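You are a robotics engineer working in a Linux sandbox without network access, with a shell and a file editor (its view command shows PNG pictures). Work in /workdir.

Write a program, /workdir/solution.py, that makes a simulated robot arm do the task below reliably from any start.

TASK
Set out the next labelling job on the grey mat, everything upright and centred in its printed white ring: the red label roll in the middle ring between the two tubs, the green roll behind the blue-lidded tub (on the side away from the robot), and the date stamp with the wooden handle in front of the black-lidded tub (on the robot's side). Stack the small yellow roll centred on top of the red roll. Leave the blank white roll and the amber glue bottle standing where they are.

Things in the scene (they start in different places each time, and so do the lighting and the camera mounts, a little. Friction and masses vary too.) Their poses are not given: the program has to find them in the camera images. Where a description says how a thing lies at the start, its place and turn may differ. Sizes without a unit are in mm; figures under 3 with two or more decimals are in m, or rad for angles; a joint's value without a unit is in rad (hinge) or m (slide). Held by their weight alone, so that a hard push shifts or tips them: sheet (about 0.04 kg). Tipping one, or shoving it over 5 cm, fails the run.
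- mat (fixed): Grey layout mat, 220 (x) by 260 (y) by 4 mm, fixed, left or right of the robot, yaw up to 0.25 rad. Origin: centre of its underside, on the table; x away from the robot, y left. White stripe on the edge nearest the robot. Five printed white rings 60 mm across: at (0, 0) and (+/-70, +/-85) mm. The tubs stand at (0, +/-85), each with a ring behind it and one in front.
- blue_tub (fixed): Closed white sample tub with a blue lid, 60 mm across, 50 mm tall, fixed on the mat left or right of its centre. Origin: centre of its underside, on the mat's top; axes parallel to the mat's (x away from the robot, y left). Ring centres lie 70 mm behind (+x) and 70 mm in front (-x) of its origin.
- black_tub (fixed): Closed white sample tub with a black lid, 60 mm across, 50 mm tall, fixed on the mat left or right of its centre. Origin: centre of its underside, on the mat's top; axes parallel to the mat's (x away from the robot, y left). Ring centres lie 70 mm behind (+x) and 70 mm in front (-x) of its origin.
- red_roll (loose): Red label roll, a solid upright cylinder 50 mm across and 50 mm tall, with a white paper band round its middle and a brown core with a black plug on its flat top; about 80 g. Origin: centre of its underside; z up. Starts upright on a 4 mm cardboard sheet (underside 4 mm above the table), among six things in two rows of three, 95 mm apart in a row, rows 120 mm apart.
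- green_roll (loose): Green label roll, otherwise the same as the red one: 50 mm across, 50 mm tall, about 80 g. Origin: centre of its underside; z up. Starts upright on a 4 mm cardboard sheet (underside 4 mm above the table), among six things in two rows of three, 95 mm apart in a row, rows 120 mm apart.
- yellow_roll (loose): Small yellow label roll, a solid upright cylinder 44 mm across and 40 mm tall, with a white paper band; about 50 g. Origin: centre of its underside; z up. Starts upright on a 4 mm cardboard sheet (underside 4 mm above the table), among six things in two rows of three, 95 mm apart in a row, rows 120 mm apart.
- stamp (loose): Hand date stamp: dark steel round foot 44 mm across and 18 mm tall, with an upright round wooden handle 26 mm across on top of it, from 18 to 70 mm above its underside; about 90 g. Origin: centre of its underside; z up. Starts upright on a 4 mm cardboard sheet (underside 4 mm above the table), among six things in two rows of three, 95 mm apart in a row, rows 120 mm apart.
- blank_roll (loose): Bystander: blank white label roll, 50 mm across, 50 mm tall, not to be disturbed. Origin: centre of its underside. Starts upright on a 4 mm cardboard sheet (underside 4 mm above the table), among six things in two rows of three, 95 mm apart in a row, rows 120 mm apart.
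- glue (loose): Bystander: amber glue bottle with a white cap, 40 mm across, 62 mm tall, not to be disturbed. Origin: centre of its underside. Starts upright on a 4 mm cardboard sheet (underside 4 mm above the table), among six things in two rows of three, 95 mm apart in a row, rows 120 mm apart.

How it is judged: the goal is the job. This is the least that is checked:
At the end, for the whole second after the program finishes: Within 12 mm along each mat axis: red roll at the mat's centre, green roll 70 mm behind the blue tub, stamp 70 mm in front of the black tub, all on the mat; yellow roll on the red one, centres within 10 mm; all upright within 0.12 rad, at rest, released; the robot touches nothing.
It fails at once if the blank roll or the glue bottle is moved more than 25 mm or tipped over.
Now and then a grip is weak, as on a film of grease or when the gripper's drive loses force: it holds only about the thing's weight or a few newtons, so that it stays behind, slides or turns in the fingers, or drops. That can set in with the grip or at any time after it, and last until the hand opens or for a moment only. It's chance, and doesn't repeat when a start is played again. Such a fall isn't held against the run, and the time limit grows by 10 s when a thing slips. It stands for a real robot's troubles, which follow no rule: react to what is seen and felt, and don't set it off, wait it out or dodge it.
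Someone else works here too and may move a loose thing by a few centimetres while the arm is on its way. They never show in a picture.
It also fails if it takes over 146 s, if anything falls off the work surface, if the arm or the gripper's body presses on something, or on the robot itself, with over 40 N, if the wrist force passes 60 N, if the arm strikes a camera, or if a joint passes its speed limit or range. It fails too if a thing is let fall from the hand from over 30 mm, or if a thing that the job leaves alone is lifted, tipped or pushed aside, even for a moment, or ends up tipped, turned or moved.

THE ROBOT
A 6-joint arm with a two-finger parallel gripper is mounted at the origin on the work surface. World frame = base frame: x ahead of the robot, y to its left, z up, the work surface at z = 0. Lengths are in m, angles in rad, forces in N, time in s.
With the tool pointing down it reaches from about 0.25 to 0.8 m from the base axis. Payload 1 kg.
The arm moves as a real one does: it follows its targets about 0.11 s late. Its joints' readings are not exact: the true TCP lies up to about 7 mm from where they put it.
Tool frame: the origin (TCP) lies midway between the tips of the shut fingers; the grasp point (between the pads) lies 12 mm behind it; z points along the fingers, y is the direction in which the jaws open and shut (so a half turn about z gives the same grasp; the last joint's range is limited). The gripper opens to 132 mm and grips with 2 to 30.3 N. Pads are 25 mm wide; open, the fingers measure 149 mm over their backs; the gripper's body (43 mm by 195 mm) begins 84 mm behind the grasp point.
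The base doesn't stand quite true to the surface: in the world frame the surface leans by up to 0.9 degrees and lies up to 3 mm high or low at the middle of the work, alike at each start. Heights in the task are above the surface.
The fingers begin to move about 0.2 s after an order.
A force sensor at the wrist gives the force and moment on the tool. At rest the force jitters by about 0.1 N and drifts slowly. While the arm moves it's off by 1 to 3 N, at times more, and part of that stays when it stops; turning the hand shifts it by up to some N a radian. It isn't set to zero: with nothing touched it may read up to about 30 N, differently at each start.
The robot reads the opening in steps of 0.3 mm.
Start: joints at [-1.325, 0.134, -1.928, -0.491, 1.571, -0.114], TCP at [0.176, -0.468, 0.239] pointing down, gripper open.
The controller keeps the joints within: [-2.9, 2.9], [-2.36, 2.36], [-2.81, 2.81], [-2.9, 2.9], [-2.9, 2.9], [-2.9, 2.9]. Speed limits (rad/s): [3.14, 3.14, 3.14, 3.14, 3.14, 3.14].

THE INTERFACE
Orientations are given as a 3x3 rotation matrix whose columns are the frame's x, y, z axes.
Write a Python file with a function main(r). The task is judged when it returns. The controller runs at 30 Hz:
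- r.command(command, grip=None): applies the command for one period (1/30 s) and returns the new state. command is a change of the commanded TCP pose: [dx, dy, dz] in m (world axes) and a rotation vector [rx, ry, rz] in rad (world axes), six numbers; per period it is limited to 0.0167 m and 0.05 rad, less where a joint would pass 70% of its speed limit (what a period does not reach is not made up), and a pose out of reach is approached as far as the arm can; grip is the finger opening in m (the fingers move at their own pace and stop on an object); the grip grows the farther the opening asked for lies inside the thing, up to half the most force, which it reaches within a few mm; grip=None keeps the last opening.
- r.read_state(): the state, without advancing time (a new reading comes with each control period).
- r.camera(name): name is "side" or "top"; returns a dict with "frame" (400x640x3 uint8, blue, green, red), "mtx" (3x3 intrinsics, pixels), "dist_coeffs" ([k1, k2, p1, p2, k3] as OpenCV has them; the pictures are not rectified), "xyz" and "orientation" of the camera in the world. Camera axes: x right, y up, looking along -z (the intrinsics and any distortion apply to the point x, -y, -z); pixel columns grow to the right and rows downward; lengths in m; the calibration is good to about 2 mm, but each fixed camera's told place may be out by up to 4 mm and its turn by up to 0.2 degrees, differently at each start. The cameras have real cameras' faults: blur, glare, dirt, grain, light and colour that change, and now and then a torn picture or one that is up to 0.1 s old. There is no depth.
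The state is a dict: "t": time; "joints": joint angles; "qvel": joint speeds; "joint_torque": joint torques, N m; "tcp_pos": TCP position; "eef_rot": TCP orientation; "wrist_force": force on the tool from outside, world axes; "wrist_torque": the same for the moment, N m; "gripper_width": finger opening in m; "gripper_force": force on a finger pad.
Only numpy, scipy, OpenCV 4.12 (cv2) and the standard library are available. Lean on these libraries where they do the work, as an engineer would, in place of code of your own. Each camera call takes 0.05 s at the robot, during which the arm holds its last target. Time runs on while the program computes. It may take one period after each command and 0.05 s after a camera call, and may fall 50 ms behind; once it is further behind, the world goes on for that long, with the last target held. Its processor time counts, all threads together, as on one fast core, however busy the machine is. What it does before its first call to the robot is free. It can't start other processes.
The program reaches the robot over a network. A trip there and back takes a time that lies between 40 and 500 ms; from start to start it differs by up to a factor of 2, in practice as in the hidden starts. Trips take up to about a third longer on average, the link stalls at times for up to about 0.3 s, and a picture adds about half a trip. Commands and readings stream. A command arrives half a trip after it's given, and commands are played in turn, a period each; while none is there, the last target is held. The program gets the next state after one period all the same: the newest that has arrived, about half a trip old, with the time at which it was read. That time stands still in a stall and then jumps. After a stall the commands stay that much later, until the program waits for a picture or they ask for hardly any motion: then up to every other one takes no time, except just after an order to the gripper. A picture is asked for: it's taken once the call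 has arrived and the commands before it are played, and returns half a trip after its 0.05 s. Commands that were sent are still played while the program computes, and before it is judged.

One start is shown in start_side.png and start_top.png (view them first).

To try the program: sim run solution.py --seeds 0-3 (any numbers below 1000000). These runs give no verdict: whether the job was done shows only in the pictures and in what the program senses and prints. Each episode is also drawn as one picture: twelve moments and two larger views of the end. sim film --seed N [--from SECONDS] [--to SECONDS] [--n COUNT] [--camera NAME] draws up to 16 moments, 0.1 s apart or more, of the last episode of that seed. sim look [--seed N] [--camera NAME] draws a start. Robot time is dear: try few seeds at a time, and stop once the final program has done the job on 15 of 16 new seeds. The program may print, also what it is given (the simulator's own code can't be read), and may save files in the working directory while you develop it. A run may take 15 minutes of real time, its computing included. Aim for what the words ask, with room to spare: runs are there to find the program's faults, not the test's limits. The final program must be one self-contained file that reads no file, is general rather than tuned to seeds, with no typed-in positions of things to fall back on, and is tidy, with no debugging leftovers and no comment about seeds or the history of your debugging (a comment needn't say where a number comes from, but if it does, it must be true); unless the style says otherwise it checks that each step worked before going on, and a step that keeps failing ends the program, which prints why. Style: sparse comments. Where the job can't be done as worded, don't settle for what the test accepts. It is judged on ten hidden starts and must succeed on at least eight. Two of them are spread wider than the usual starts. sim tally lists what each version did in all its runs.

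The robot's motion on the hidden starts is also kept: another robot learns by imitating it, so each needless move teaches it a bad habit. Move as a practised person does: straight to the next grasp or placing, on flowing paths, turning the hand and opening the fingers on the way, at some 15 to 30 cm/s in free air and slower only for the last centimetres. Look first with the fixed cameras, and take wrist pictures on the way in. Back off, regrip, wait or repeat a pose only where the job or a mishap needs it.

View /workdir/start_side.png

View /workdir/start_top.png

```bash
cd /workdir; ls -la; sim --help; sim run --help; sim look --help; nproc; python3 -c "import cv2,scipy,numpy;print(cv2.__version__,scipy.__version__,numpy.__version__)"
```

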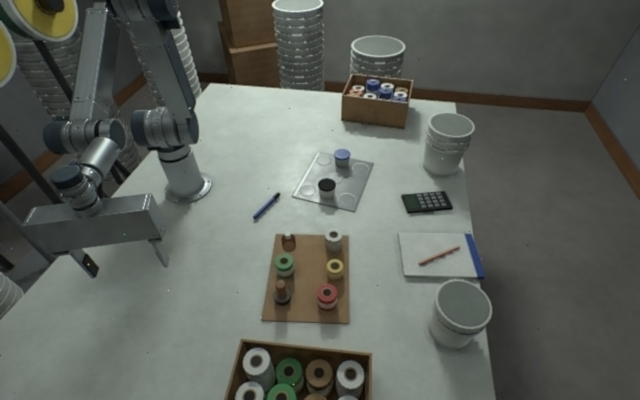

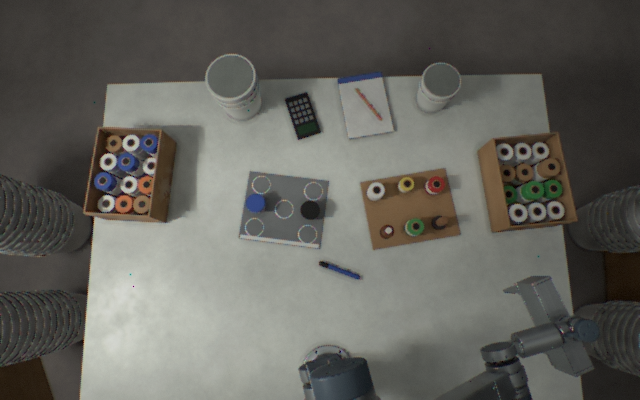

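```text
total 596
drwxr-xr-x  3 agent agent   4096 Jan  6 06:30 .
drwxr-xr-x 23 root  root    4096 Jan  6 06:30 ..
drwxr-xr-x  2 agent agent   4096 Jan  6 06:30 pics
-rw-r--r--  1 agent agent 270068 Jan  1  1970 start_side.png
-rw-r--r--  1 agent agent 323943 Jan  1  1970 start_top.png
usage: sim [-h] {run,look,film,tally} ...

positional arguments:
  {run,look,film,tally}

options:
  -h, --help            show this help message and exit
usage: sim run [-h] [--seeds SEEDS] [--film] program

positional arguments:
  program

options:
  -h, --help     show this help message and exit
  --seeds SEEDS
  --film
usage: sim look [-h] [--seed SEED] [--camera CAMERA]

options:
  -h, --help       show this help message and exit
  --seed SEED
  --camera CAMERA
4
4.12.0 1.16.1 2.3.5
```

```bash
cd /workdir; mkdir -p d; cat > probe.py <<'E'
import numpy as np, pickle, time, os
def main(r):
    s=r.read_state(); print(s)
    out={'s':s,'top':[],'side':[]}
    for i in range(3):
        for n in ('top','side'):
            c=r.camera(n); out[n].append(c); print(n,r.read_state()['t'])
    for n in ('top','side'): print({k:v for k,v in out[n][0].items() if k!='frame'})
    k=0
    while os.path.exists(f'd/p{k}.pkl'): k+=1
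    pickle.dump(out,open(f'd/p{k}.pkl','wb'))
E
sim run probe.py --seeds 0-1; ls pics d; sim look --seed 2; sim film --help
```

```text
seed 0: ran (2.66 s)
  peaks (forces smoothed over 0.04 s; joint_speed as a share of its limit): {'wrist_N': 0.04, 'joint_speed': 0.0}
  printed:
    {'t': 0.0, 'joints': array([-1.324806  ,  0.13447052, -1.9283335 , -0.49063167,  1.57079807,
           -0.11380283]), 'qvel': array([ 0.00142482, -0.00140646,  0.00089845, -0.00239415, -0.00293045,
           -0.00015255]), 'joint_torque': array([ 9.68457303e-02, -1.68672281e+01,  1.26676495e+01, -1.94822640e+00,
            7.13618061e-04,  5.47358660e-03]), 'tcp_pos': array([ 0.17596792, -0.46777159,  0.2380404 ]), 'eef_rot': array([[ 3.52080408e-01, -9.35969698e-01, -3.33392028e-04],
           [-9.35968759e-01, -3.52080530e-01,  1.33502712e-03],
           [-1.36692577e-03, -1.57992369e-04, -9.99999053e-01]]), 'wrist_force': array([ 3.02817799,  5.82162016, -9.7513067 ]), 'wrist_torque': array([ 0.19316104, -0.0093584 ,  0.05497991]), 'gripper_force': 0.0, 'gripper_width': 0.13178600000000001}
    top 0.1583
    side 0.3917
    top 0.6
    side 0.8167
    top 1.05
    side 1.3
    {'mtx': array([[385.92777778,   0.        , 319.67222222],
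           [  0.        , 385.76111111, 204.13333333],
           [  0.        ,   0.        ,   1.        ]]), 'dist_coeffs': array([-7.390e-03, -5.318e-02, -5.800e-04,  2.000e-05,  3.621e-02]), 'xyz': array([0.27780774, 0.01140778, 1.21013229]), 'orientation': array([[-0.00585552,  0.9831314 , -0.18280688],
           [-0.99993614, -0.00398959,  0.01057322],
           [ 0.00966554,  0.18285711,  0.98309199]])}
    {'mtx': array([[355.13333333,   0.        , 319.5       ],
           [  0.        , 355.13333333, 199.5       ],
           [  0.        ,   0.        ,   1.        ]]), 'dist_coeffs': array([-0.05,  0.06,  0.  ,  0.  ,  0.  ]), 'xyz': array([ 0.64345525, -0.79744466,  0.83239608]), 'orientation': array([[ 0.98329127, -0.12987605,  0.12755583],
           [ 0.18200502,  0.68781685, -0.70269634],
           [ 0.00352838,  0.71417098,  0.6999624 ]])}
seed 1: ran (2.42 s)
  peaks (forces smoothed over 0.04 s; joint_speed as a share of its limit): {'wrist_N': 0.04, 'joint_speed': 0.0}
  printed:
    {'t': 0.0, 'joints': array([-1.32480475,  0.13447167, -1.92833526, -0.49063292,  1.57079843,
           -0.1137995 ]), 'qvel': array([-0.00093907,  0.00025992,  0.00140263, -0.00111371,  0.00364753,
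            0.00283015]), 'joint_torque': array([ 9.98134336e-02, -1.68851738e+01,  1.26744229e+01, -1.94619403e+00,
            1.58363740e-02,  1.27436482e-02]), 'tcp_pos': array([ 0.17596848, -0.46777097,  0.23803924]), 'eef_rot': array([[ 3.52078469e-01, -9.35970427e-01, -3.33452127e-04],
           [-9.35969486e-01, -3.52078591e-01,  1.33671984e-03],
           [-1.36853160e-03, -1.58529260e-04, -9.99999051e-01]]), 'wrist_force': array([ 0.86733957, -5.54887794, -2.51447818]), 'wrist_torque': array([0.01967915, 0.00232577, 0.00994719]), 'gripper_force': 0.0, 'gripper_width': 0.13178600000000001}
    top 0.1417
    side 0.3167
    top 0.5167
    side 0.7083
    top 0.9
    side 1.075
    {'mtx': array([[385.92777778,   0.        , 319.67222222],
           [  0.        , 385.76111111, 204.13333333],
           [  0.        ,   0.        ,   1.        ]]), 'dist_coeffs': array([-7.390e-03, -5.318e-02, -5.800e-04,  2.000e-05,  3.621e-02]), 'xyz': array([0.26284256, 0.02140513, 1.23274558]), 'orientation': array([[-0.0198822 ,  0.9815051 , -0.19040071],
           [-0.99979234, -0.01866672,  0.00817536],
           [ 0.00447   ,  0.19052371,  0.98167242]])}
    {'mtx': array([[355.13333333,   0.        , 319.5       ],
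           [  0.        , 355.13333333, 199.5       ],
           [  0.        ,   0.        ,   1.        ]]), 'dist_coeffs': array([-0.05,  0.06,  0.  ,  0.  ,  0.  ]), 'xyz': array([ 0.64300814, -0.78279569,  0.84645955]), 'orientation': array([[ 0.9871688 , -0.09506637,  0.12829712],
           [ 0.157875  ,  0.70154358, -0.69491877],
           [-0.02394262,  0.70625703,  0.70755053]])}
2 run
d:
p0.pkl
p1.pkl

pics:
picture: /workdir/pics/look_1.png
usage: sim film [-h] [--seed SEED] [--from START] [--to STOP] [--n N]
                [--camera CAMERA]

options:
  -h, --help       show this help message and exit
  --seed SEED
  --from START
  --to STOP
  --n N
  --camera CAMERA
```

```bash
cd /workdir; ls -R pics; sim run probe.py --seeds 2-9 | grep -E "^seed|top 0.[0-4]"; cat > v.py <<'E'
import pickle,cv2,numpy as np
T=[];S=[]
for k in range(10):
    d=pickle.load(open(f'd/p{k}.pkl','rb'))
    T.append(d['top'][0]['frame'][60:340,140:520]); S.append(d['side'][0]['frame'][80:360,140:520])
for n,L in(('T',T),('S',S)):
    L=L+[L[0]*0]*2
    cv2.imwrite(f'd/{n}.png',np.vstack([np.hstack(L[i*4:i*4+4]) for i in range(3)]))
d=pickle.load(open(f'd/p0.pkl','rb'))
cv2.imwrite('d/z.png',np.vstack([cv2.resize(d['top'][0]['frame'][140:280,210:490],None,fx=5,fy=5,interpolation=cv2.INTER_CUBIC),cv2.resize(d['side'][0]['frame'][130:340,180:460],None,fx=5,fy=5,interpolation=cv2.INTER_CUBIC)]))
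E
python3 v.py
```

View /workdir/d/T.png

View /workdir/d/S.png

View /workdir/d/z.png

```text
pics:
look_1.png
seed 2: ran (2.71 s)
    top 0.2417
seed 3: ran (2.49 s)
    top 0.15
seed 4: ran (2.41 s)
    top 0.1417
seed 5: ran (2.63 s)
    top 0.1167
seed 6: ran (2.68 s)
    top 0.15
seed 7: ran (2.84 s)
    top 0.1667
seed 8: ran (2.33 s)
    top 0.1417
    top 0.475
seed 9: ran (2.63 s)
    top 0.1583
```

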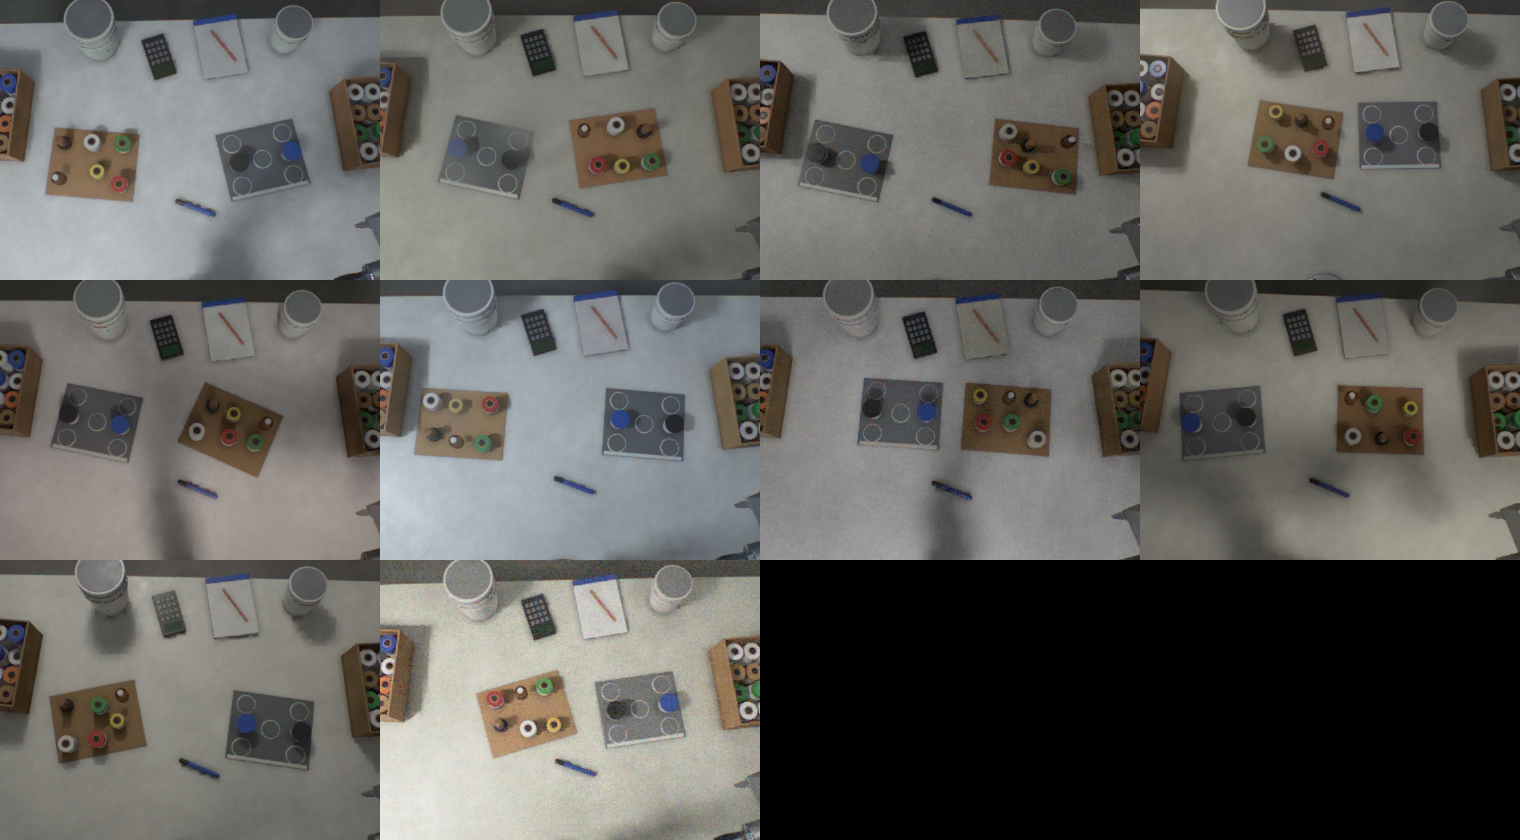

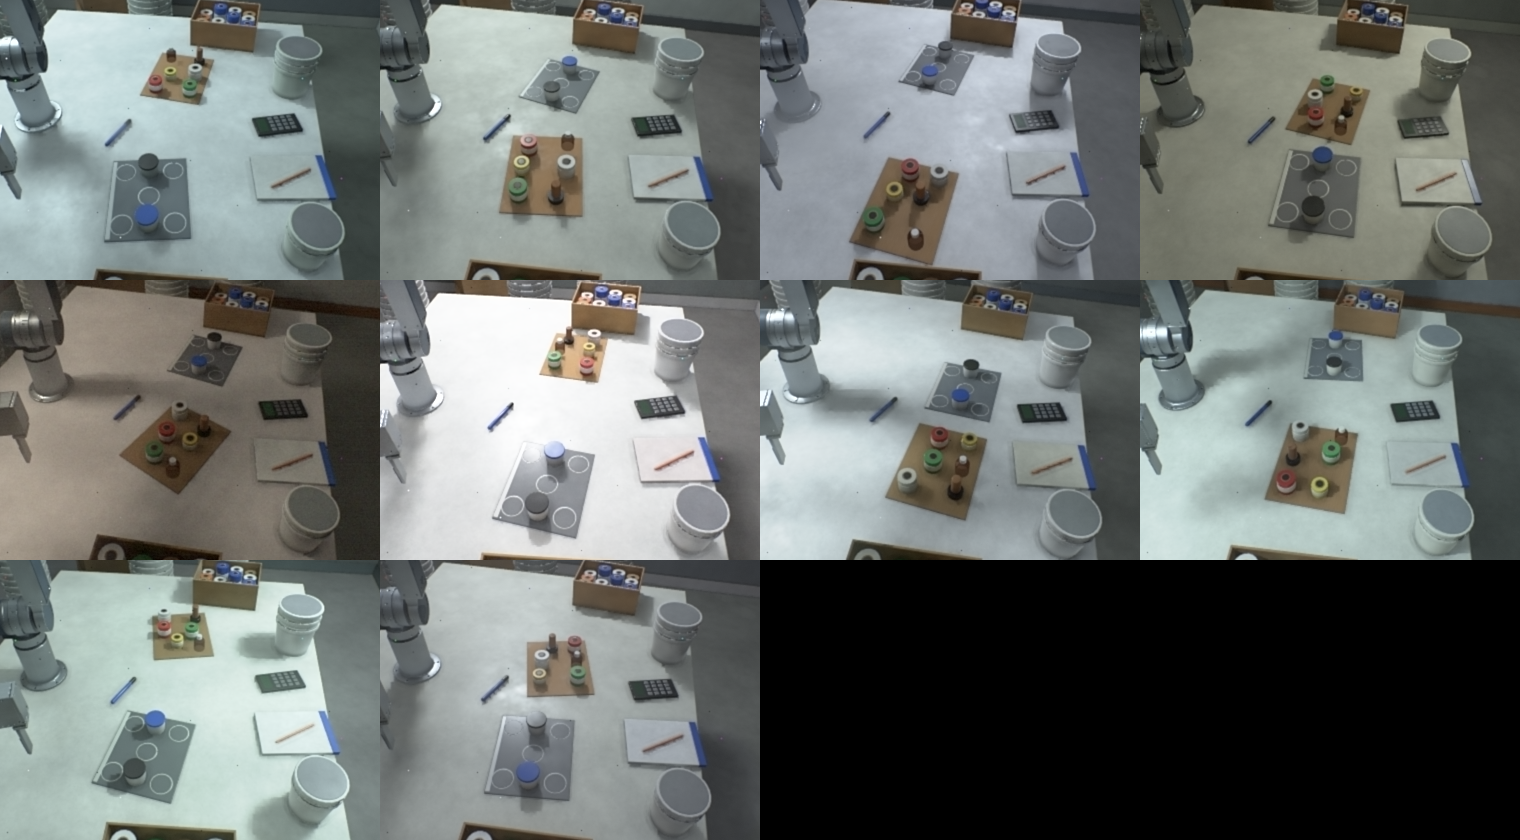

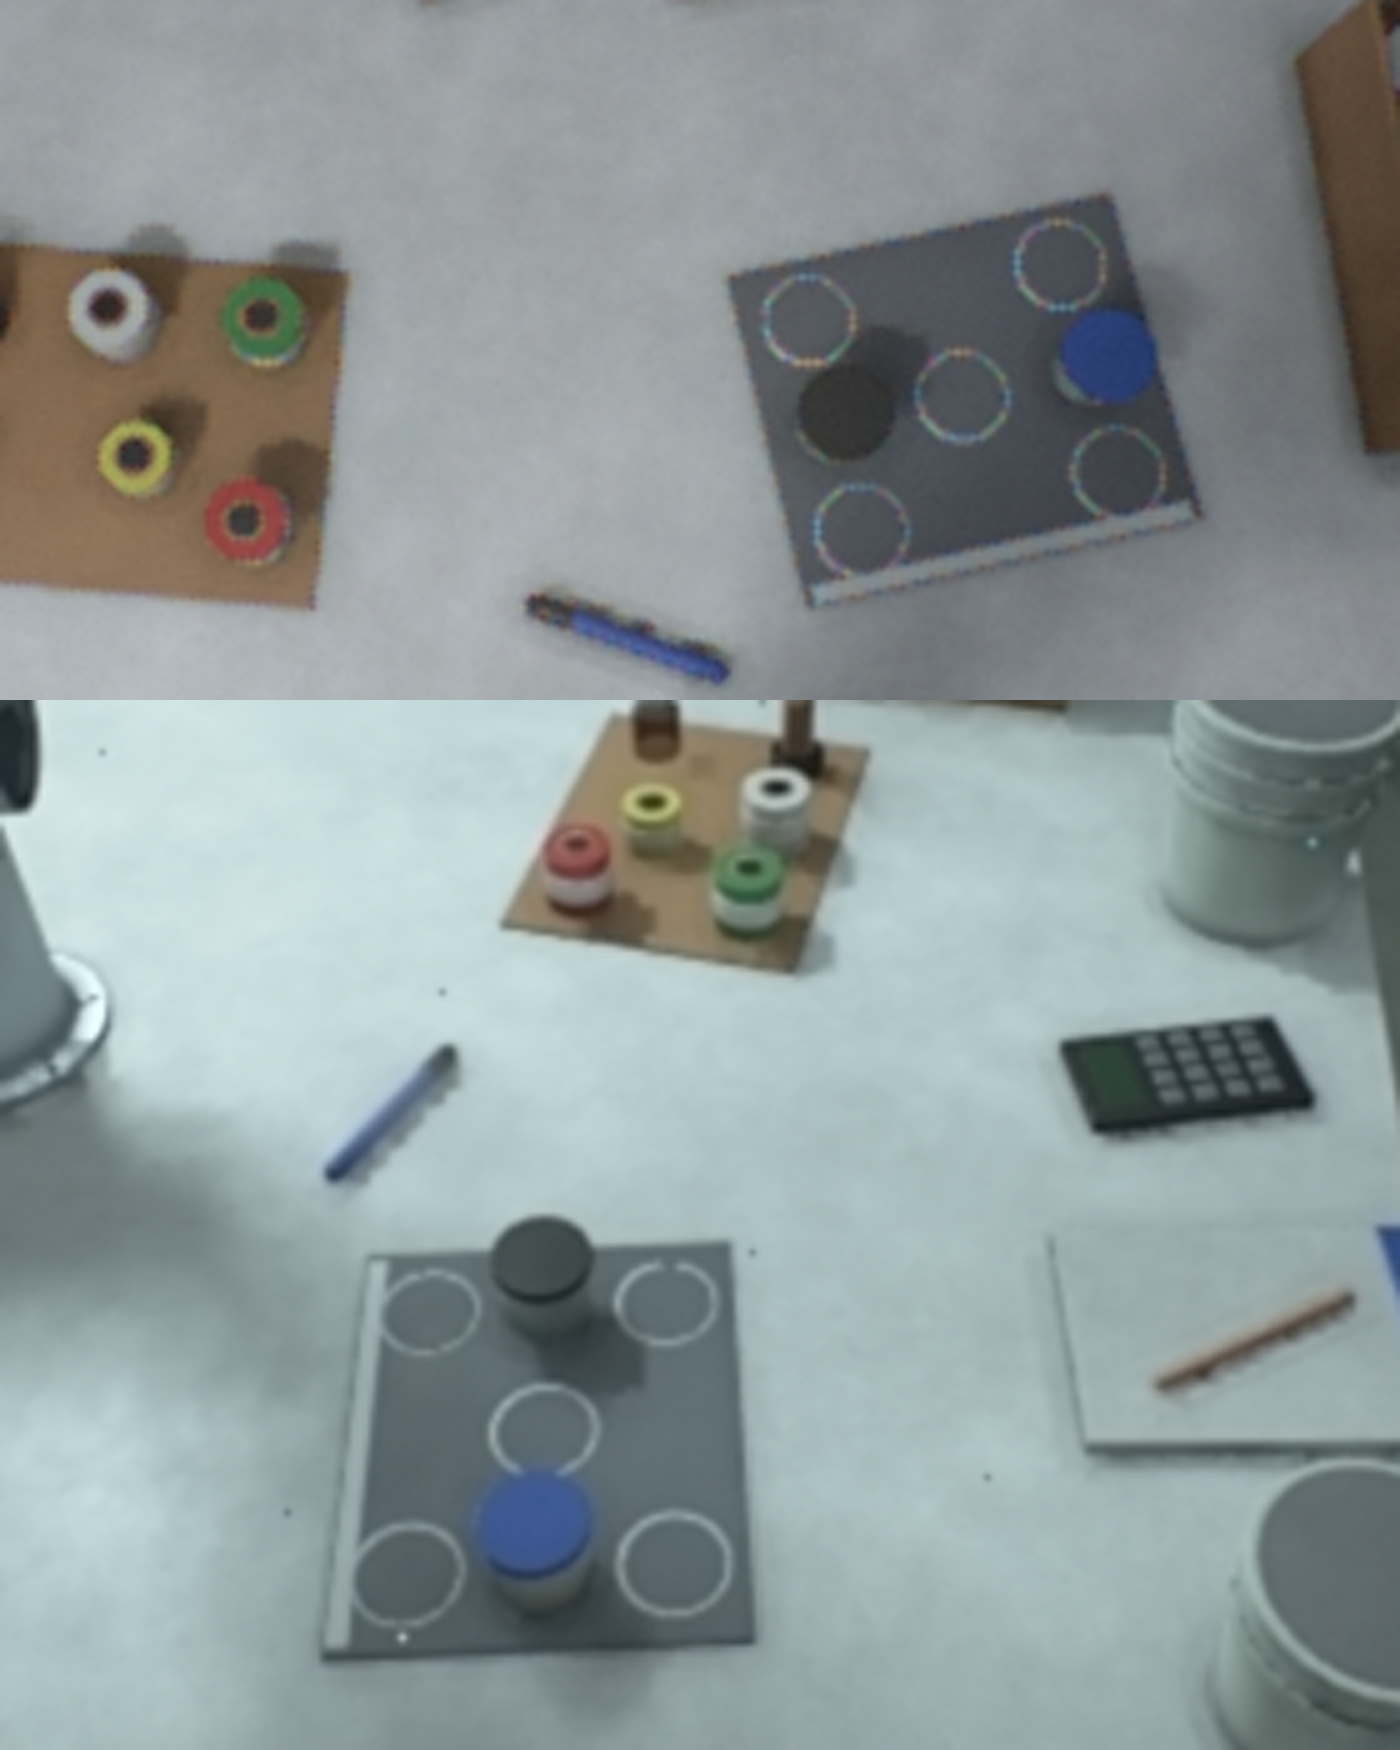

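```bash
cd /workdir; cat > v.py <<'E'
import pickle,cv2,numpy as np
def im(k,n):
    d=pickle.load(open(f'd/p{k}.pkl','rb')); return np.mean([c['frame'] for c in d[n]],0).astype(np.uint8)
f=lambda a:cv2.resize(a,None,fx=7,fy=7,interpolation=cv2.INTER_CUBIC)
cv2.imwrite('d/z.png',np.vstack([np.hstack([f(im(7,'side')[215:315,260:370]),f(im(2,'side')[230:330,230:340])]),np.hstack([f(im(7,'top')[155:255,325:435]),f(im(5,'top')[155:255,165:275])])]))
E
python3 v.py
```

View /workdir/d/z.png

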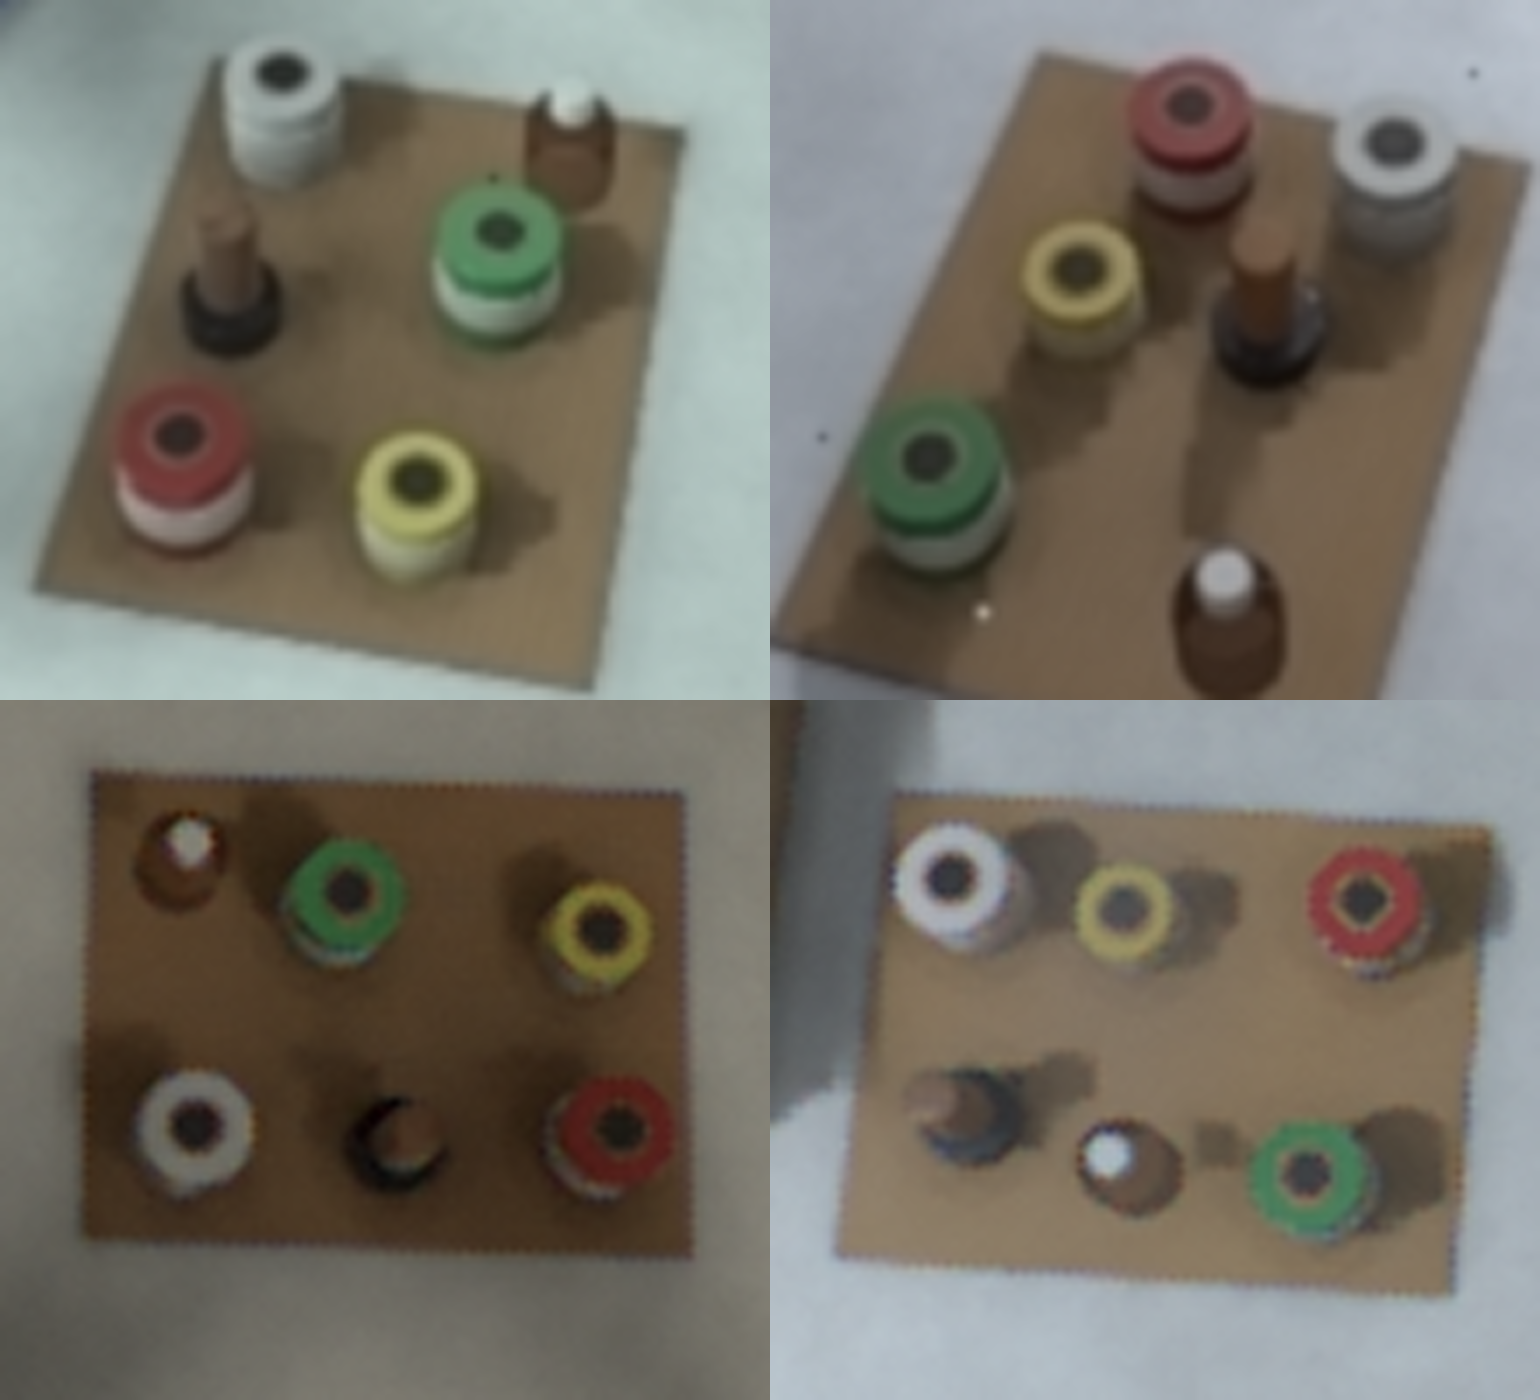

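```bash
cd /workdir; cat > vis.py <<'E'
from dataclasses import dataclass

import cv2
import numpy as np
from scipy.ndimage import map_coordinates
from scipy.optimize import least_squares, minimize
from scipy.spatial.transform import Rotation

cv2.setNumThreads(1)

UP = np.array([0.0, 0.0, 1.0])
PAD = 0.004  # thickness of the mat and of the sheet
WORK = (0.22, 0.78, -0.56, 0.56)  # x and y range that is searched
SURFACE = (0.0, 0.0, 0.0)  # table height at (0.5, 0), and its slopes along x and y
RINGS = np.array([[0, 0], [0.07, 0.085], [0.07, -0.085], [-0.07, 0.085], [-0.07, -0.085]])

# Colours are blue, green, red as a share of the table's brightness.
WHITE, BLACK, CORE = (1.15, 1.15, 1.15), (0.28, 0.28, 0.28), (0.5, 0.65, 0.8)
CARD, GREY = (0.42, 0.62, 0.86), (0.6, 0.57, 0.55)


class Failure(Exception):
    pass


def roll_shape(radius, height, colour):
    h = height
    return [(radius, 0, 0.2 * h, colour), (radius, 0.2 * h, 0.8 * h, WHITE), (radius, 0.8 * h, h, colour),
            (0.0125, h, h, CORE), (0.0095, h, h, BLACK)]


# Each shape is a stack of cylinders: radius, bottom, top, colour.
SHAPES = {
    "red": roll_shape(0.025, 0.05, (0.36, 0.36, 1.0)),
    "green": roll_shape(0.025, 0.05, (0.42, 0.82, 0.36)),
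    "yellow": roll_shape(0.022, 0.04, (0.45, 1.0, 1.1)),
    "blank": roll_shape(0.025, 0.05, WHITE),
    "glue": [(0.02, 0, 0.046, (0.2, 0.3, 0.5)), (0.009, 0.046, 0.062, WHITE)],
    "stamp": [(0.022, 0, 0.018, (0.25, 0.24, 0.23)), (0.013, 0.018, 0.07, (0.38, 0.54, 0.8))],
    "blue tub": [(0.03, 0, 0.042, WHITE), (0.03, 0.042, 0.05, (0.95, 0.45, 0.25))],
    "black tub": [(0.03, 0, 0.042, WHITE), (0.03, 0.042, 0.05, BLACK)],
}
LOOSE = ("red", "green", "yellow", "blank", "glue", "stamp")


def table_z(p):
    return SURFACE[0] + SURFACE[1] * (p[0] - 0.5) + SURFACE[2] * p[1]


def on_table(p, height=PAD):
    return np.array([p[0], p[1], table_z(p) + height])


def turn2(angle):
    c, s = np.cos(angle), np.sin(angle)
    return np.array([[c, -s], [s, c]])


def circle(radius, n=20):
    a = np.arange(n) * 2 * np.pi / n
    return radius * np.c_[np.cos(a), np.sin(a)]


@dataclass
class Thing:
    name: str
    pos: np.ndarray
    axis: np.ndarray = None

    def __post_init__(self):
        self.shape = SHAPES[self.name]
        self.radius = self.shape[0][0]
        self.height = self.shape[-1][2]
        if self.axis is None:
            self.axis = UP

    def rims(self):
        """The lower and upper rim of each cylinder, as world points."""
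        u = np.cross(self.axis, [0.31, 0.95, 0.05])
        u /= np.linalg.norm(u)
        ring = circle(1.0) @ np.array([u, np.cross(self.axis, u)])
        return np.array([[self.pos + z * self.axis + r * ring for z in (lo, hi)] for r, lo, hi, _ in self.shape])


def opponent(bgr):
    """Brightness and two colour differences."""
    return cv2.transform(bgr, np.array([[0.25, 0.45, 0.3], [0, -0.8, 0.8], [-0.7, 0.35, 0.35]], np.float32))


class View:
    """One picture with its camera model; fix is a correction of the told turn and place."""

    def __init__(self, shot, fix=np.zeros(6)):
        self.shot = shot
        self.correct(fix)
        grid = np.mgrid[0.25:0.7:15j, -0.5:0.5:30j, 0:0:1j].reshape(3, -1).T
        u, v = np.clip(self.project(grid), 0, [639, 399]).astype(int).T
        samples = shot["frame"][v, u].astype(np.float32)
        order = np.argsort(samples.sum(1))
        white = np.median(samples[order[len(order) // 2:-len(order) // 10]], 0)
        self.bgr = shot["frame"].astype(np.float32) / np.maximum(white, 1)
        self.image = opponent(self.bgr)

    def correct(self, fix):
        self.eye = self.shot["xyz"] + fix[3:]
        self.axes = Rotation.from_rotvec(fix[:3]).as_matrix() @ self.shot["orientation"] * [1, -1, -1]

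    def project(self, points):
        local = (np.reshape(points, (-1, 3)) - self.eye) @ self.axes
        pixels = cv2.projectPoints(local, np.zeros(3), np.zeros(3), self.shot["mtx"], self.shot["dist_coeffs"])[0]
        return pixels.reshape(np.shape(points)[:-1] + (2,))

    def ray(self, pixel):
        x, y = cv2.undistortPoints(np.array([[pixel]], float), self.shot["mtx"], self.shot["dist_coeffs"])[0, 0]
        return self.axes @ [x, y, 1.0]

    def point_at(self, pixel, height):
        """The point seen at a pixel, given its height above the table."""
        ray = self.ray(pixel)
        rise = ray[2] - SURFACE[1] * ray[0] - SURFACE[2] * ray[1]
        return self.eye + ray * (table_z(self.eye) + height - self.eye[2]) / rise

    def plan(self, height, step):
        """The work area as seen from straight above: rows along x, columns along y."""
        x, y = np.mgrid[WORK[0]:WORK[1]:8 * step, WORK[2]:WORK[3]:8 * step]
        coarse = self.project(np.dstack([x, y, table_z((x, y)) + height])).astype(np.float32)
        size = (8 * x.shape[1] - 7, 8 * x.shape[0] - 7)
        pixels = cv2.warpAffine(coarse, np.array([[8.0, 0, 0], [0, 8.0, 0]]), size)
        return cv2.remap(self.image, pixels, None, cv2.INTER_LINEAR)

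    def sprite(self, thing, ground):
        """The thing as this camera would see it: picture, weights, and the pixel of its origin in them."""
        rims = self.project(thing.rims())
        corner = np.floor(rims.min((0, 1, 2))) - 4
        w, h = (np.ceil(rims.max((0, 1, 2))) + 5 - corner).astype(int)
        canvas = np.empty((4 * h, 4 * w, 4), np.float32)
        canvas[:] = (*ground, 0)
        rims = np.round(((rims - corner) * 4 + 1.5) * 16).astype(np.int32)
        facing = int(thing.axis @ (self.eye - thing.pos) > 0)
        end_light, side_light = (1.0, 0.72) if thing.axis[2] > 0.7 else (0.72, 0.95)
        for rim, part in list(zip(rims, thing.shape))[::1 if facing else -1]:
            colour = np.array(part[3])
            cv2.fillConvexPoly(canvas, cv2.convexHull(rim.reshape(-1, 2)), (*colour * side_light, 1), shift=4)
            cv2.fillConvexPoly(canvas, rim[facing], (*colour * end_light, 1), shift=4)
        canvas = cv2.GaussianBlur(cv2.resize(canvas, (w, h), interpolation=cv2.INTER_AREA), (0, 0), 0.7)
        cover = canvas[..., 3]
        weight = np.maximum(cover, 0.4 * cv2.dilate(cover, np.ones((3, 3), np.uint8)))
        return opponent(canvas[..., :3].copy()), weight, self.project(thing.pos) - corner

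    def visible(self, thing, others=(), solids=()):
        """Mask of the pixels not hidden by nearer things or by convex solids."""
        mask = np.ones(self.image.shape[:2], np.uint8)
        reach = np.linalg.norm((thing.pos - self.eye)[:2])
        nearer = [rim for o in others if np.linalg.norm((o.pos - self.eye)[:2]) < reach for rim in o.rims()]
        for points in [*nearer, *solids]:
            hull = cv2.convexHull(np.round(self.project(points.reshape(-1, 3)) * 16).astype(np.int32))
            cv2.fillConvexPoly(mask, hull, 0, shift=4)
        return cv2.erode(mask, np.ones((2, 2), np.uint8)).astype(np.float32)

    def match(self, thing, ground, reach, mask=None):
        """Correlation with the thing's sprite round its place: scores, and the origin's pixel for score [0, 0]."""
        sprite, weight, origin = self.sprite(thing, ground)
        span = np.ceil(np.abs(self.project(thing.pos + np.c_[circle(reach, 8), np.zeros(8)])
                              - self.project(thing.pos)).max(0)).astype(int) + 1
        corner = np.round(self.project(thing.pos) - origin).astype(int) - span
        size = tuple(np.array(weight.shape[::-1]) + 2 * span)
        shift = np.c_[np.eye(2), -corner]
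        image = cv2.warpAffine(self.image, shift, size, flags=cv2.INTER_NEAREST)
        seen = cv2.warpAffine(np.ones(self.image.shape[:2], np.float32) if mask is None else mask, shift, size,
                              flags=cv2.INTER_NEAREST)

        def corr(a, b):
            return cv2.matchTemplate(a, b, cv2.TM_CCORR)

        area = np.maximum(corr(seen, weight), 1e-3)
        sum_s, sum_i = corr(seen, weight * sprite[..., 0]), corr(seen * image[..., 0], weight)
        both = corr(seen[..., None] * image, weight[..., None] * sprite) - sum_s * sum_i / area
        var_s = corr(seen, weight * (sprite ** 2).sum(2)) - sum_s ** 2 / area
        var_i = corr(seen * (image ** 2).sum(2), weight) - sum_i ** 2 / area
        score = both / np.sqrt(np.maximum(var_s, 0.004 * area) * (np.maximum(var_i, 0) + 0.002 * area))
        return score * np.clip(area / (0.4 * weight.sum()), 0, 1), corner + origin

    def locate(self, thing, ground, reach, mask=None):
        """Best place of the thing within reach of where it is thought to be, at its present height."""
        height = thing.pos[2] - table_z(thing.pos)
        for radius in (reach, 0.006):
            score, origin = self.match(thing, ground, radius, mask)
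            pixel, best = peak(score)
            thing = Thing(thing.name, self.point_at(origin + pixel, height), thing.axis)
        return thing.pos, best


def peak(score):
    """Sub-pixel column and row of the maximum, and its value."""
    _, best, _, (u, v) = cv2.minMaxLoc(score[1:-1, 1:-1])
    s = score[v:v + 3, u:u + 3].astype(float)
    slope = np.array([s[1, 2] - s[1, 0], s[2, 1] - s[0, 1]]) / 2
    twist = (s[0, 0] + s[2, 2] - s[0, 2] - s[2, 0]) / 4
    bend = np.array([[s[1, 0] + s[1, 2] - 2 * best, twist], [twist, s[0, 1] + s[2, 1] - 2 * best]])
    return np.array([u, v]) + 1 + np.clip(-np.linalg.pinv(bend) @ slope, -0.7, 0.7), best


def mat_point(mat, local):
    """World points on the mat's top; mat is x, y and yaw."""
    x, y = (np.asarray(local) @ turn2(mat[2]).T + mat[:2]).T
    return np.array([x, y, table_z((x, y)) + PAD]).T


def find_mat(view):
    """Rough pose of the pattern of five rings."""
    step = 0.002
    light = np.log(np.maximum(view.plan(PAD, step)[..., 0], 0.05))
    ridge = np.clip(cv2.morphologyEx(cv2.GaussianBlur(light, (0, 0), 0.8), cv2.MORPH_TOPHAT, np.ones((7, 7))), 0, 0.25)
    radius = np.hypot(*np.mgrid[-20:21, -20:21]) * step
    ring = np.exp(-0.5 * ((radius - 0.029) / 0.002) ** 2) * 1.0
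    disc = (radius < 0.038) * 1.0
    rings = cv2.filter2D(ridge, -1, ring / ring.sum() - disc / disc.sum())
    best = (-np.inf, None)
    for yaw in np.arange(-0.5, 0.51, 0.03):
        total = sum(cv2.warpAffine(rings, np.c_[np.eye(2), -d[::-1] / step], rings.shape[::-1], flags=cv2.INTER_NEAREST)
                    for d in RINGS @ turn2(yaw).T)
        _, score, _, (u, v) = cv2.minMaxLoc(total)
        if score > best[0]:
            best = (score, np.array([WORK[0] + v * step, WORK[2] + u * step, yaw]))
    return best[1]


def fit_mat(view, mat):
    """Refined pose of the mat in one view, and the contrast of its rings there."""
    tubs = [Thing("blue tub", mat_point(mat, (0, y))) for y in (0.085, -0.085)]
    mask = cv2.erode(view.visible(tubs[0], solids=[t.rims() for t in tubs]), np.ones((5, 5)))
    local = np.array([(RINGS[:, None] + circle(r, 36)).reshape(-1, 2) for r in (0.029, 0.021, 0.037)])
    light = cv2.GaussianBlur(view.image[..., 0], (0, 0), 0.6)

    def sample(image, pose):
        pixels = view.project(mat_point(pose, local.reshape(-1, 2)))
        return map_coordinates(image, pixels.T[::-1], order=1).reshape(3, -1)

    local = local[:, sample(mask, mat).min(0) > 0.5]

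    def cost(pose):
        on, inner, outer = sample(light, pose)
        return -np.mean(np.tanh((on - (inner + outer) / 2) / 0.3))

    offsets = np.mgrid[-0.016:0.017:0.004, -0.016:0.017:0.004, 0:1].reshape(3, -1).T
    start = min(mat + offsets, key=cost)
    simplex = start + np.r_[np.zeros((1, 3)), np.diag([0.002, 0.002, 0.02])]
    fit = minimize(cost, start, method="Nelder-Mead", options=dict(initial_simplex=simplex, xatol=2e-4, fatol=1e-3))
    return fit.x, -fit.fun


def find_sheet(view):
    """Outline of the cardboard sheet as a centre and corners."""
    step = 0.004
    plan = cv2.GaussianBlur(view.plan(PAD, step), (0, 0), 1.0)
    brown = ((plan[..., 1] + plan[..., 2]) > 0.22 * plan[..., 0] + 0.03).astype(np.uint8)
    brown = cv2.morphologyEx(brown, cv2.MORPH_OPEN, np.ones((3, 3), np.uint8))
    outlines = cv2.findContours(brown, cv2.RETR_EXTERNAL, cv2.CHAIN_APPROX_SIMPLE)[0]
    if not outlines:
        raise Failure("the cardboard sheet is not in sight")
    box = cv2.boxPoints(cv2.minAreaRect(max(outlines, key=cv2.contourArea)))
    return box[:, ::-1] * step + [WORK[0], WORK[2]]
E
cat > t1.py <<'E'
from vis import *
import pickle,time
np.set_printoptions(precision=1,suppress=True,linewidth=200)
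tiles=[];rows=[]
for k in range(10):
    d=pickle.load(open(f'd/p{k}.pkl','rb'))
    t0=time.time()
    T,S=View(d['top'][0]),View(d['side'][0])
    m=find_mat(T); mt,ct=fit_mat(T,m); ms,cs=fit_mat(S,mt)
    box=find_sheet(T); c=box.mean(0)
    print(k,'mat',mt*1000,(ms-mt)*1000,'%.2f %.2f'%(ct,cs),'sheet',c*1000,np.linalg.norm(box[1]-box[0])*1000,np.linalg.norm(box[1]-box[2])*1000,time.time()-t0)
    th=[]
    for n in LOOSE:
        p,s=T.locate(Thing(n,on_table(c)),CARD,0.17); th.append((Thing(n,p),s))
    for t,s in th:
        q,s2=S.locate(t,CARD,0.025,S.visible(t,[o for o,_ in th if o is not t]))
        print('   ',t.name,t.pos*1000,'%.2f %.2f'%(s,s2),(q-t.pos)*1000)
        rows.append((k,t.name,t.pos,q))
    print(time.time()-t0)
pickle.dump(rows,open('d/rows.pkl','wb'))
E
python3 t1.py
```

```text
0 mat [ 447.7 -253.6  199.4] [ 3.5 -8.2 -4.7] 0.38 0.39 sheet [443.3 291.1] 215.32607658388807 274.2322159878317 0.12312030792236328
    red [372.6 201.7   4. ] 0.97 0.80 [  9.  -11.5   0. ]
    green [499.1 192.3   4. ] 0.84 0.66 [  6.2 -11.9   0. ]
    yellow [414.4 271.7   4. ] 0.93 0.74 [  6.4 -13.1   0. ]
    blank [505.9 287.7   4. ] 0.91 0.77 [  5.7 -14.3   0. ]
    glue [396. 393.   4.] 0.91 0.76 [  5.  -11.3   0. ]
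    stamp [511.6 384.1   4. ] 0.90 0.65 [  5.8 -16.8  -0. ]
0.20778560638427734
1 mat [ 464.6  230.5 -214.2] [-5.5 -2.4 -0.9] 0.39 0.21 sheet [ 491.8 -184.3] 278.88297180282956 217.7888895326878 0.10876321792602539
    red [ 430.9 -115.9    4. ] 0.96 0.59 [-20.2 -42.7   0. ]
    green [ 441.1 -279.6    4. ] 0.83 0.40 [-4.5  0.3  0. ]
    yellow [ 427.9 -191.5    4. ] 0.94 0.60 [41.6 -6.9  0. ]
    blank [ 554.2 -174.6    4. ] 0.91 0.76 [-4.5 -0.4  0. ]
    glue [541.7 -75.7   4. ] 0.91 0.80 [-5.2  2.5  0. ]
    stamp [ 543.3 -268.9    4. ] 0.91 0.78 [-5.3  0.3  0. ]
0.19304752349853516
2 mat [ 447.6  300.1 -178.1] [-2.1 -2.3  0.9] 0.40 0.20 sheet [ 473.4 -310.3] 218.12802558919878 279.4447333025026 0.09899330139160156
    red [ 460.1 -213.7    4. ] 0.94 0.68 [-2.4 -0.3  0. ]
    green [ 403.  -383.8    4. ] 0.85 0.67 [-1.4  4.3  0. ]
    yellow [ 433.6 -290.5    4. ] 0.93 0.81 [-2.2  3.5  0. ]
    blank [ 544.5 -216.3    4. ] 0.89 0.67 [-2.2  2.8  0. ]
    glue [ 519.9 -414.     4. ] 0.91 0.94 [-2.7  5.3  0. ]
    stamp [ 506.8 -286.6    4. ] 0.87 0.85 [-1.8  3.7  0. ]
0.18378877639770508
3 mat [ 519.3 -229.3   36.7] [ 0.2  2.7 -4.3] 0.44 0.45 sheet [499.  104.8] 216.91141636786264 274.75445806293425 0.10000014305114746
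    red [465.2  24.5   4. ] 0.96 0.83 [ 0.6 -1.7 -0. ]
    green [473.5 198.3   4. ] 0.81 0.50 [-0.  -7.7  0. ]
    yellow [579.9 169.6   4. ] 0.87 0.71 [-33.  -41.5   0. ]
    blank [446.  110.3   4. ] 0.89 0.81 [ 1.3 -3.2  0. ]
    glue [549.1   2.1   4. ] 0.93 0.88 [ 0.5 -0.5  0. ]
    stamp [559.6  88.1   4. ] 0.87 0.84 [-0.6 -1.   0. ]
0.17421960830688477
4 mat [ 508.9  288.5 -187.5] [-1.3 -0.8  1.8] 0.37 0.21 sheet [ 491.9 -146.6] 214.0350157711349 273.7374057876969 0.10468888282775879
    red [ 459.4 -136.9    4. ] 0.92 0.84 [1.6 0.7 0. ]
    green [ 444.  -218.4    4. ] 0.80 0.62 [0.3 1.3 0. ]
    yellow [ 534.4 -153.2    4. ] 0.91 0.83 [0.9 1.2 0. ]
    blank [475.3 -35.8   4. ] 0.87 0.74 [1.  0.6 0. ]
    glue [ 506.1 -255.6    4. ] 0.91 0.93 [ 1.6  1.5 -0. ]
    stamp [564.9 -88.5   4. ] 0.87 0.81 [ 1.4 -0.9  0. ]
0.1862030029296875
5 mat [ 491.5 -269.8  -95.9] [ 0.9  1.1 -1. ] 0.41 0.33 sheet [501.  315.6] 212.9197400730227 273.6856489237413 0.09984898567199707
    red [552.  220.7   4. ] 0.94 0.75 [1.  0.8 0. ]
    green [430.1 243.4   4. ] 0.86 0.31 [ 1.7 -2.1 -0. ]
    yellow [551.2 328.5   4. ] 0.87 0.68 [-34.2  26.9   0. ]
    blank [564.1 402.7   4. ] 0.87 0.67 [-0.4 -0.6  0. ]
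    glue [438.5 326.8   4. ] 0.93 0.88 [-2.1  4.8  0. ]
    stamp [464.2 401.8   4. ] 0.86 0.68 [-0.7 -4.8  0. ]
0.18243885040283203
6 mat [541.2 124.5 -50.3] [ 3.1  1.7 -4.5] 0.36 0.19 sheet [ 527.4 -216.4] 218.18230404554058 277.51725777716194 0.10434293746948242
    red [ 508.5 -138.2    4. ] 0.95 0.81 [2.1 2.7 0. ]
    green [ 510.3 -225.5    4. ] 0.84 0.61 [1.3 5.2 0. ]
    yellow [ 596.  -128.1    4. ] 0.94 0.77 [2.2 2.5 0. ]
    blank [ 457.7 -303.3    4. ] 0.87 0.79 [1.2 5.9 0. ]
    glue [ 591.6 -221.8    4. ] 0.92 0.93 [2.1 4.8 0. ]
    stamp [ 587.7 -295.6    4. ] 0.90 0.86 [1.5 5.4 0. ]
0.19380426406860352
7 mat [497.7 306.3 125.5] [-2.5 -8.1 -0.1] 0.31 0.12 sheet [ 524. -202.] 276.0000079870224 216.0000205039978 0.09630084037780762
    red [ 464.  -296.3    4. ] 0.94 0.90 [-1.7 -0.6  0. ]
    green [ 567.5 -176.6    4. ] 0.84 0.73 [-2.2 -1.1  0. ]
    yellow [ 556. -293.    4.] 0.91 0.87 [-2.2 -0.5 -0. ]
    blank [ 460.1 -108.6    4. ] 0.91 0.76 [-2.  -2.3  0. ]
    glue [ 586.  -103.5    4. ] 0.93 0.87 [-1.6 -4.3 -0. ]
    stamp [ 459.1 -204.8    4. ] 0.84 0.89 [-1.4 -0.3  0. ]
0.17633056640625
8 mat [ 426.  -264.5 -119.7] [-2.3  3.8  0.3] 0.43 0.40 sheet [438.7 284. ] 273.32481076042967 215.41366906285026 0.10389399528503418
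    red [376.8 272.9   4. ] 0.96 0.82 [-1.1  0.  -0. ]
    green [482.7 275.8   4. ] 0.82 0.67 [-0.7 -0.4  0. ]
    yellow [436.5 216.    4. ] 0.92 0.77 [-1.1  0.2  0. ]
    blank [359.9 364.    4. ] 0.90 0.62 [-0.6 -0.4  0. ]
    glue [519.1 207.4   4. ] 0.95 0.88 [-0.3  1.6  0. ]
    stamp [482.8 384.7   4. ] 0.88 0.67 [-0.4 -2.6  0. ]
0.18893051147460938
9 mat [ 488.  -254.   120.3] [-8.2  0.9  6.8] 0.33 0.22 sheet [484.1 114. ] 274.99137173742696 215.01781449177008 0.09075307846069336
    red [524.8 211.    4. ] 0.93 0.63 [-5.4 -8.1  0. ]
    green [563.3  54.2   4. ] 0.87 0.43 [-7.8 -1.5  0. ]
    yellow [439.1  26.8   4. ] 0.92 0.60 [25.3  3.9  0. ]
    blank [428.5 106.9   4. ] 0.91 0.63 [-9.1 -0.8  0. ]
    glue [546.6 129.5   4. ] 0.91 0.84 [-9.1  4.7 -0. ]
    stamp [445.6 197.3   4. ] 0.85 0.59 [-7.9 -5.5  0. ]
0.16054129600524902
```

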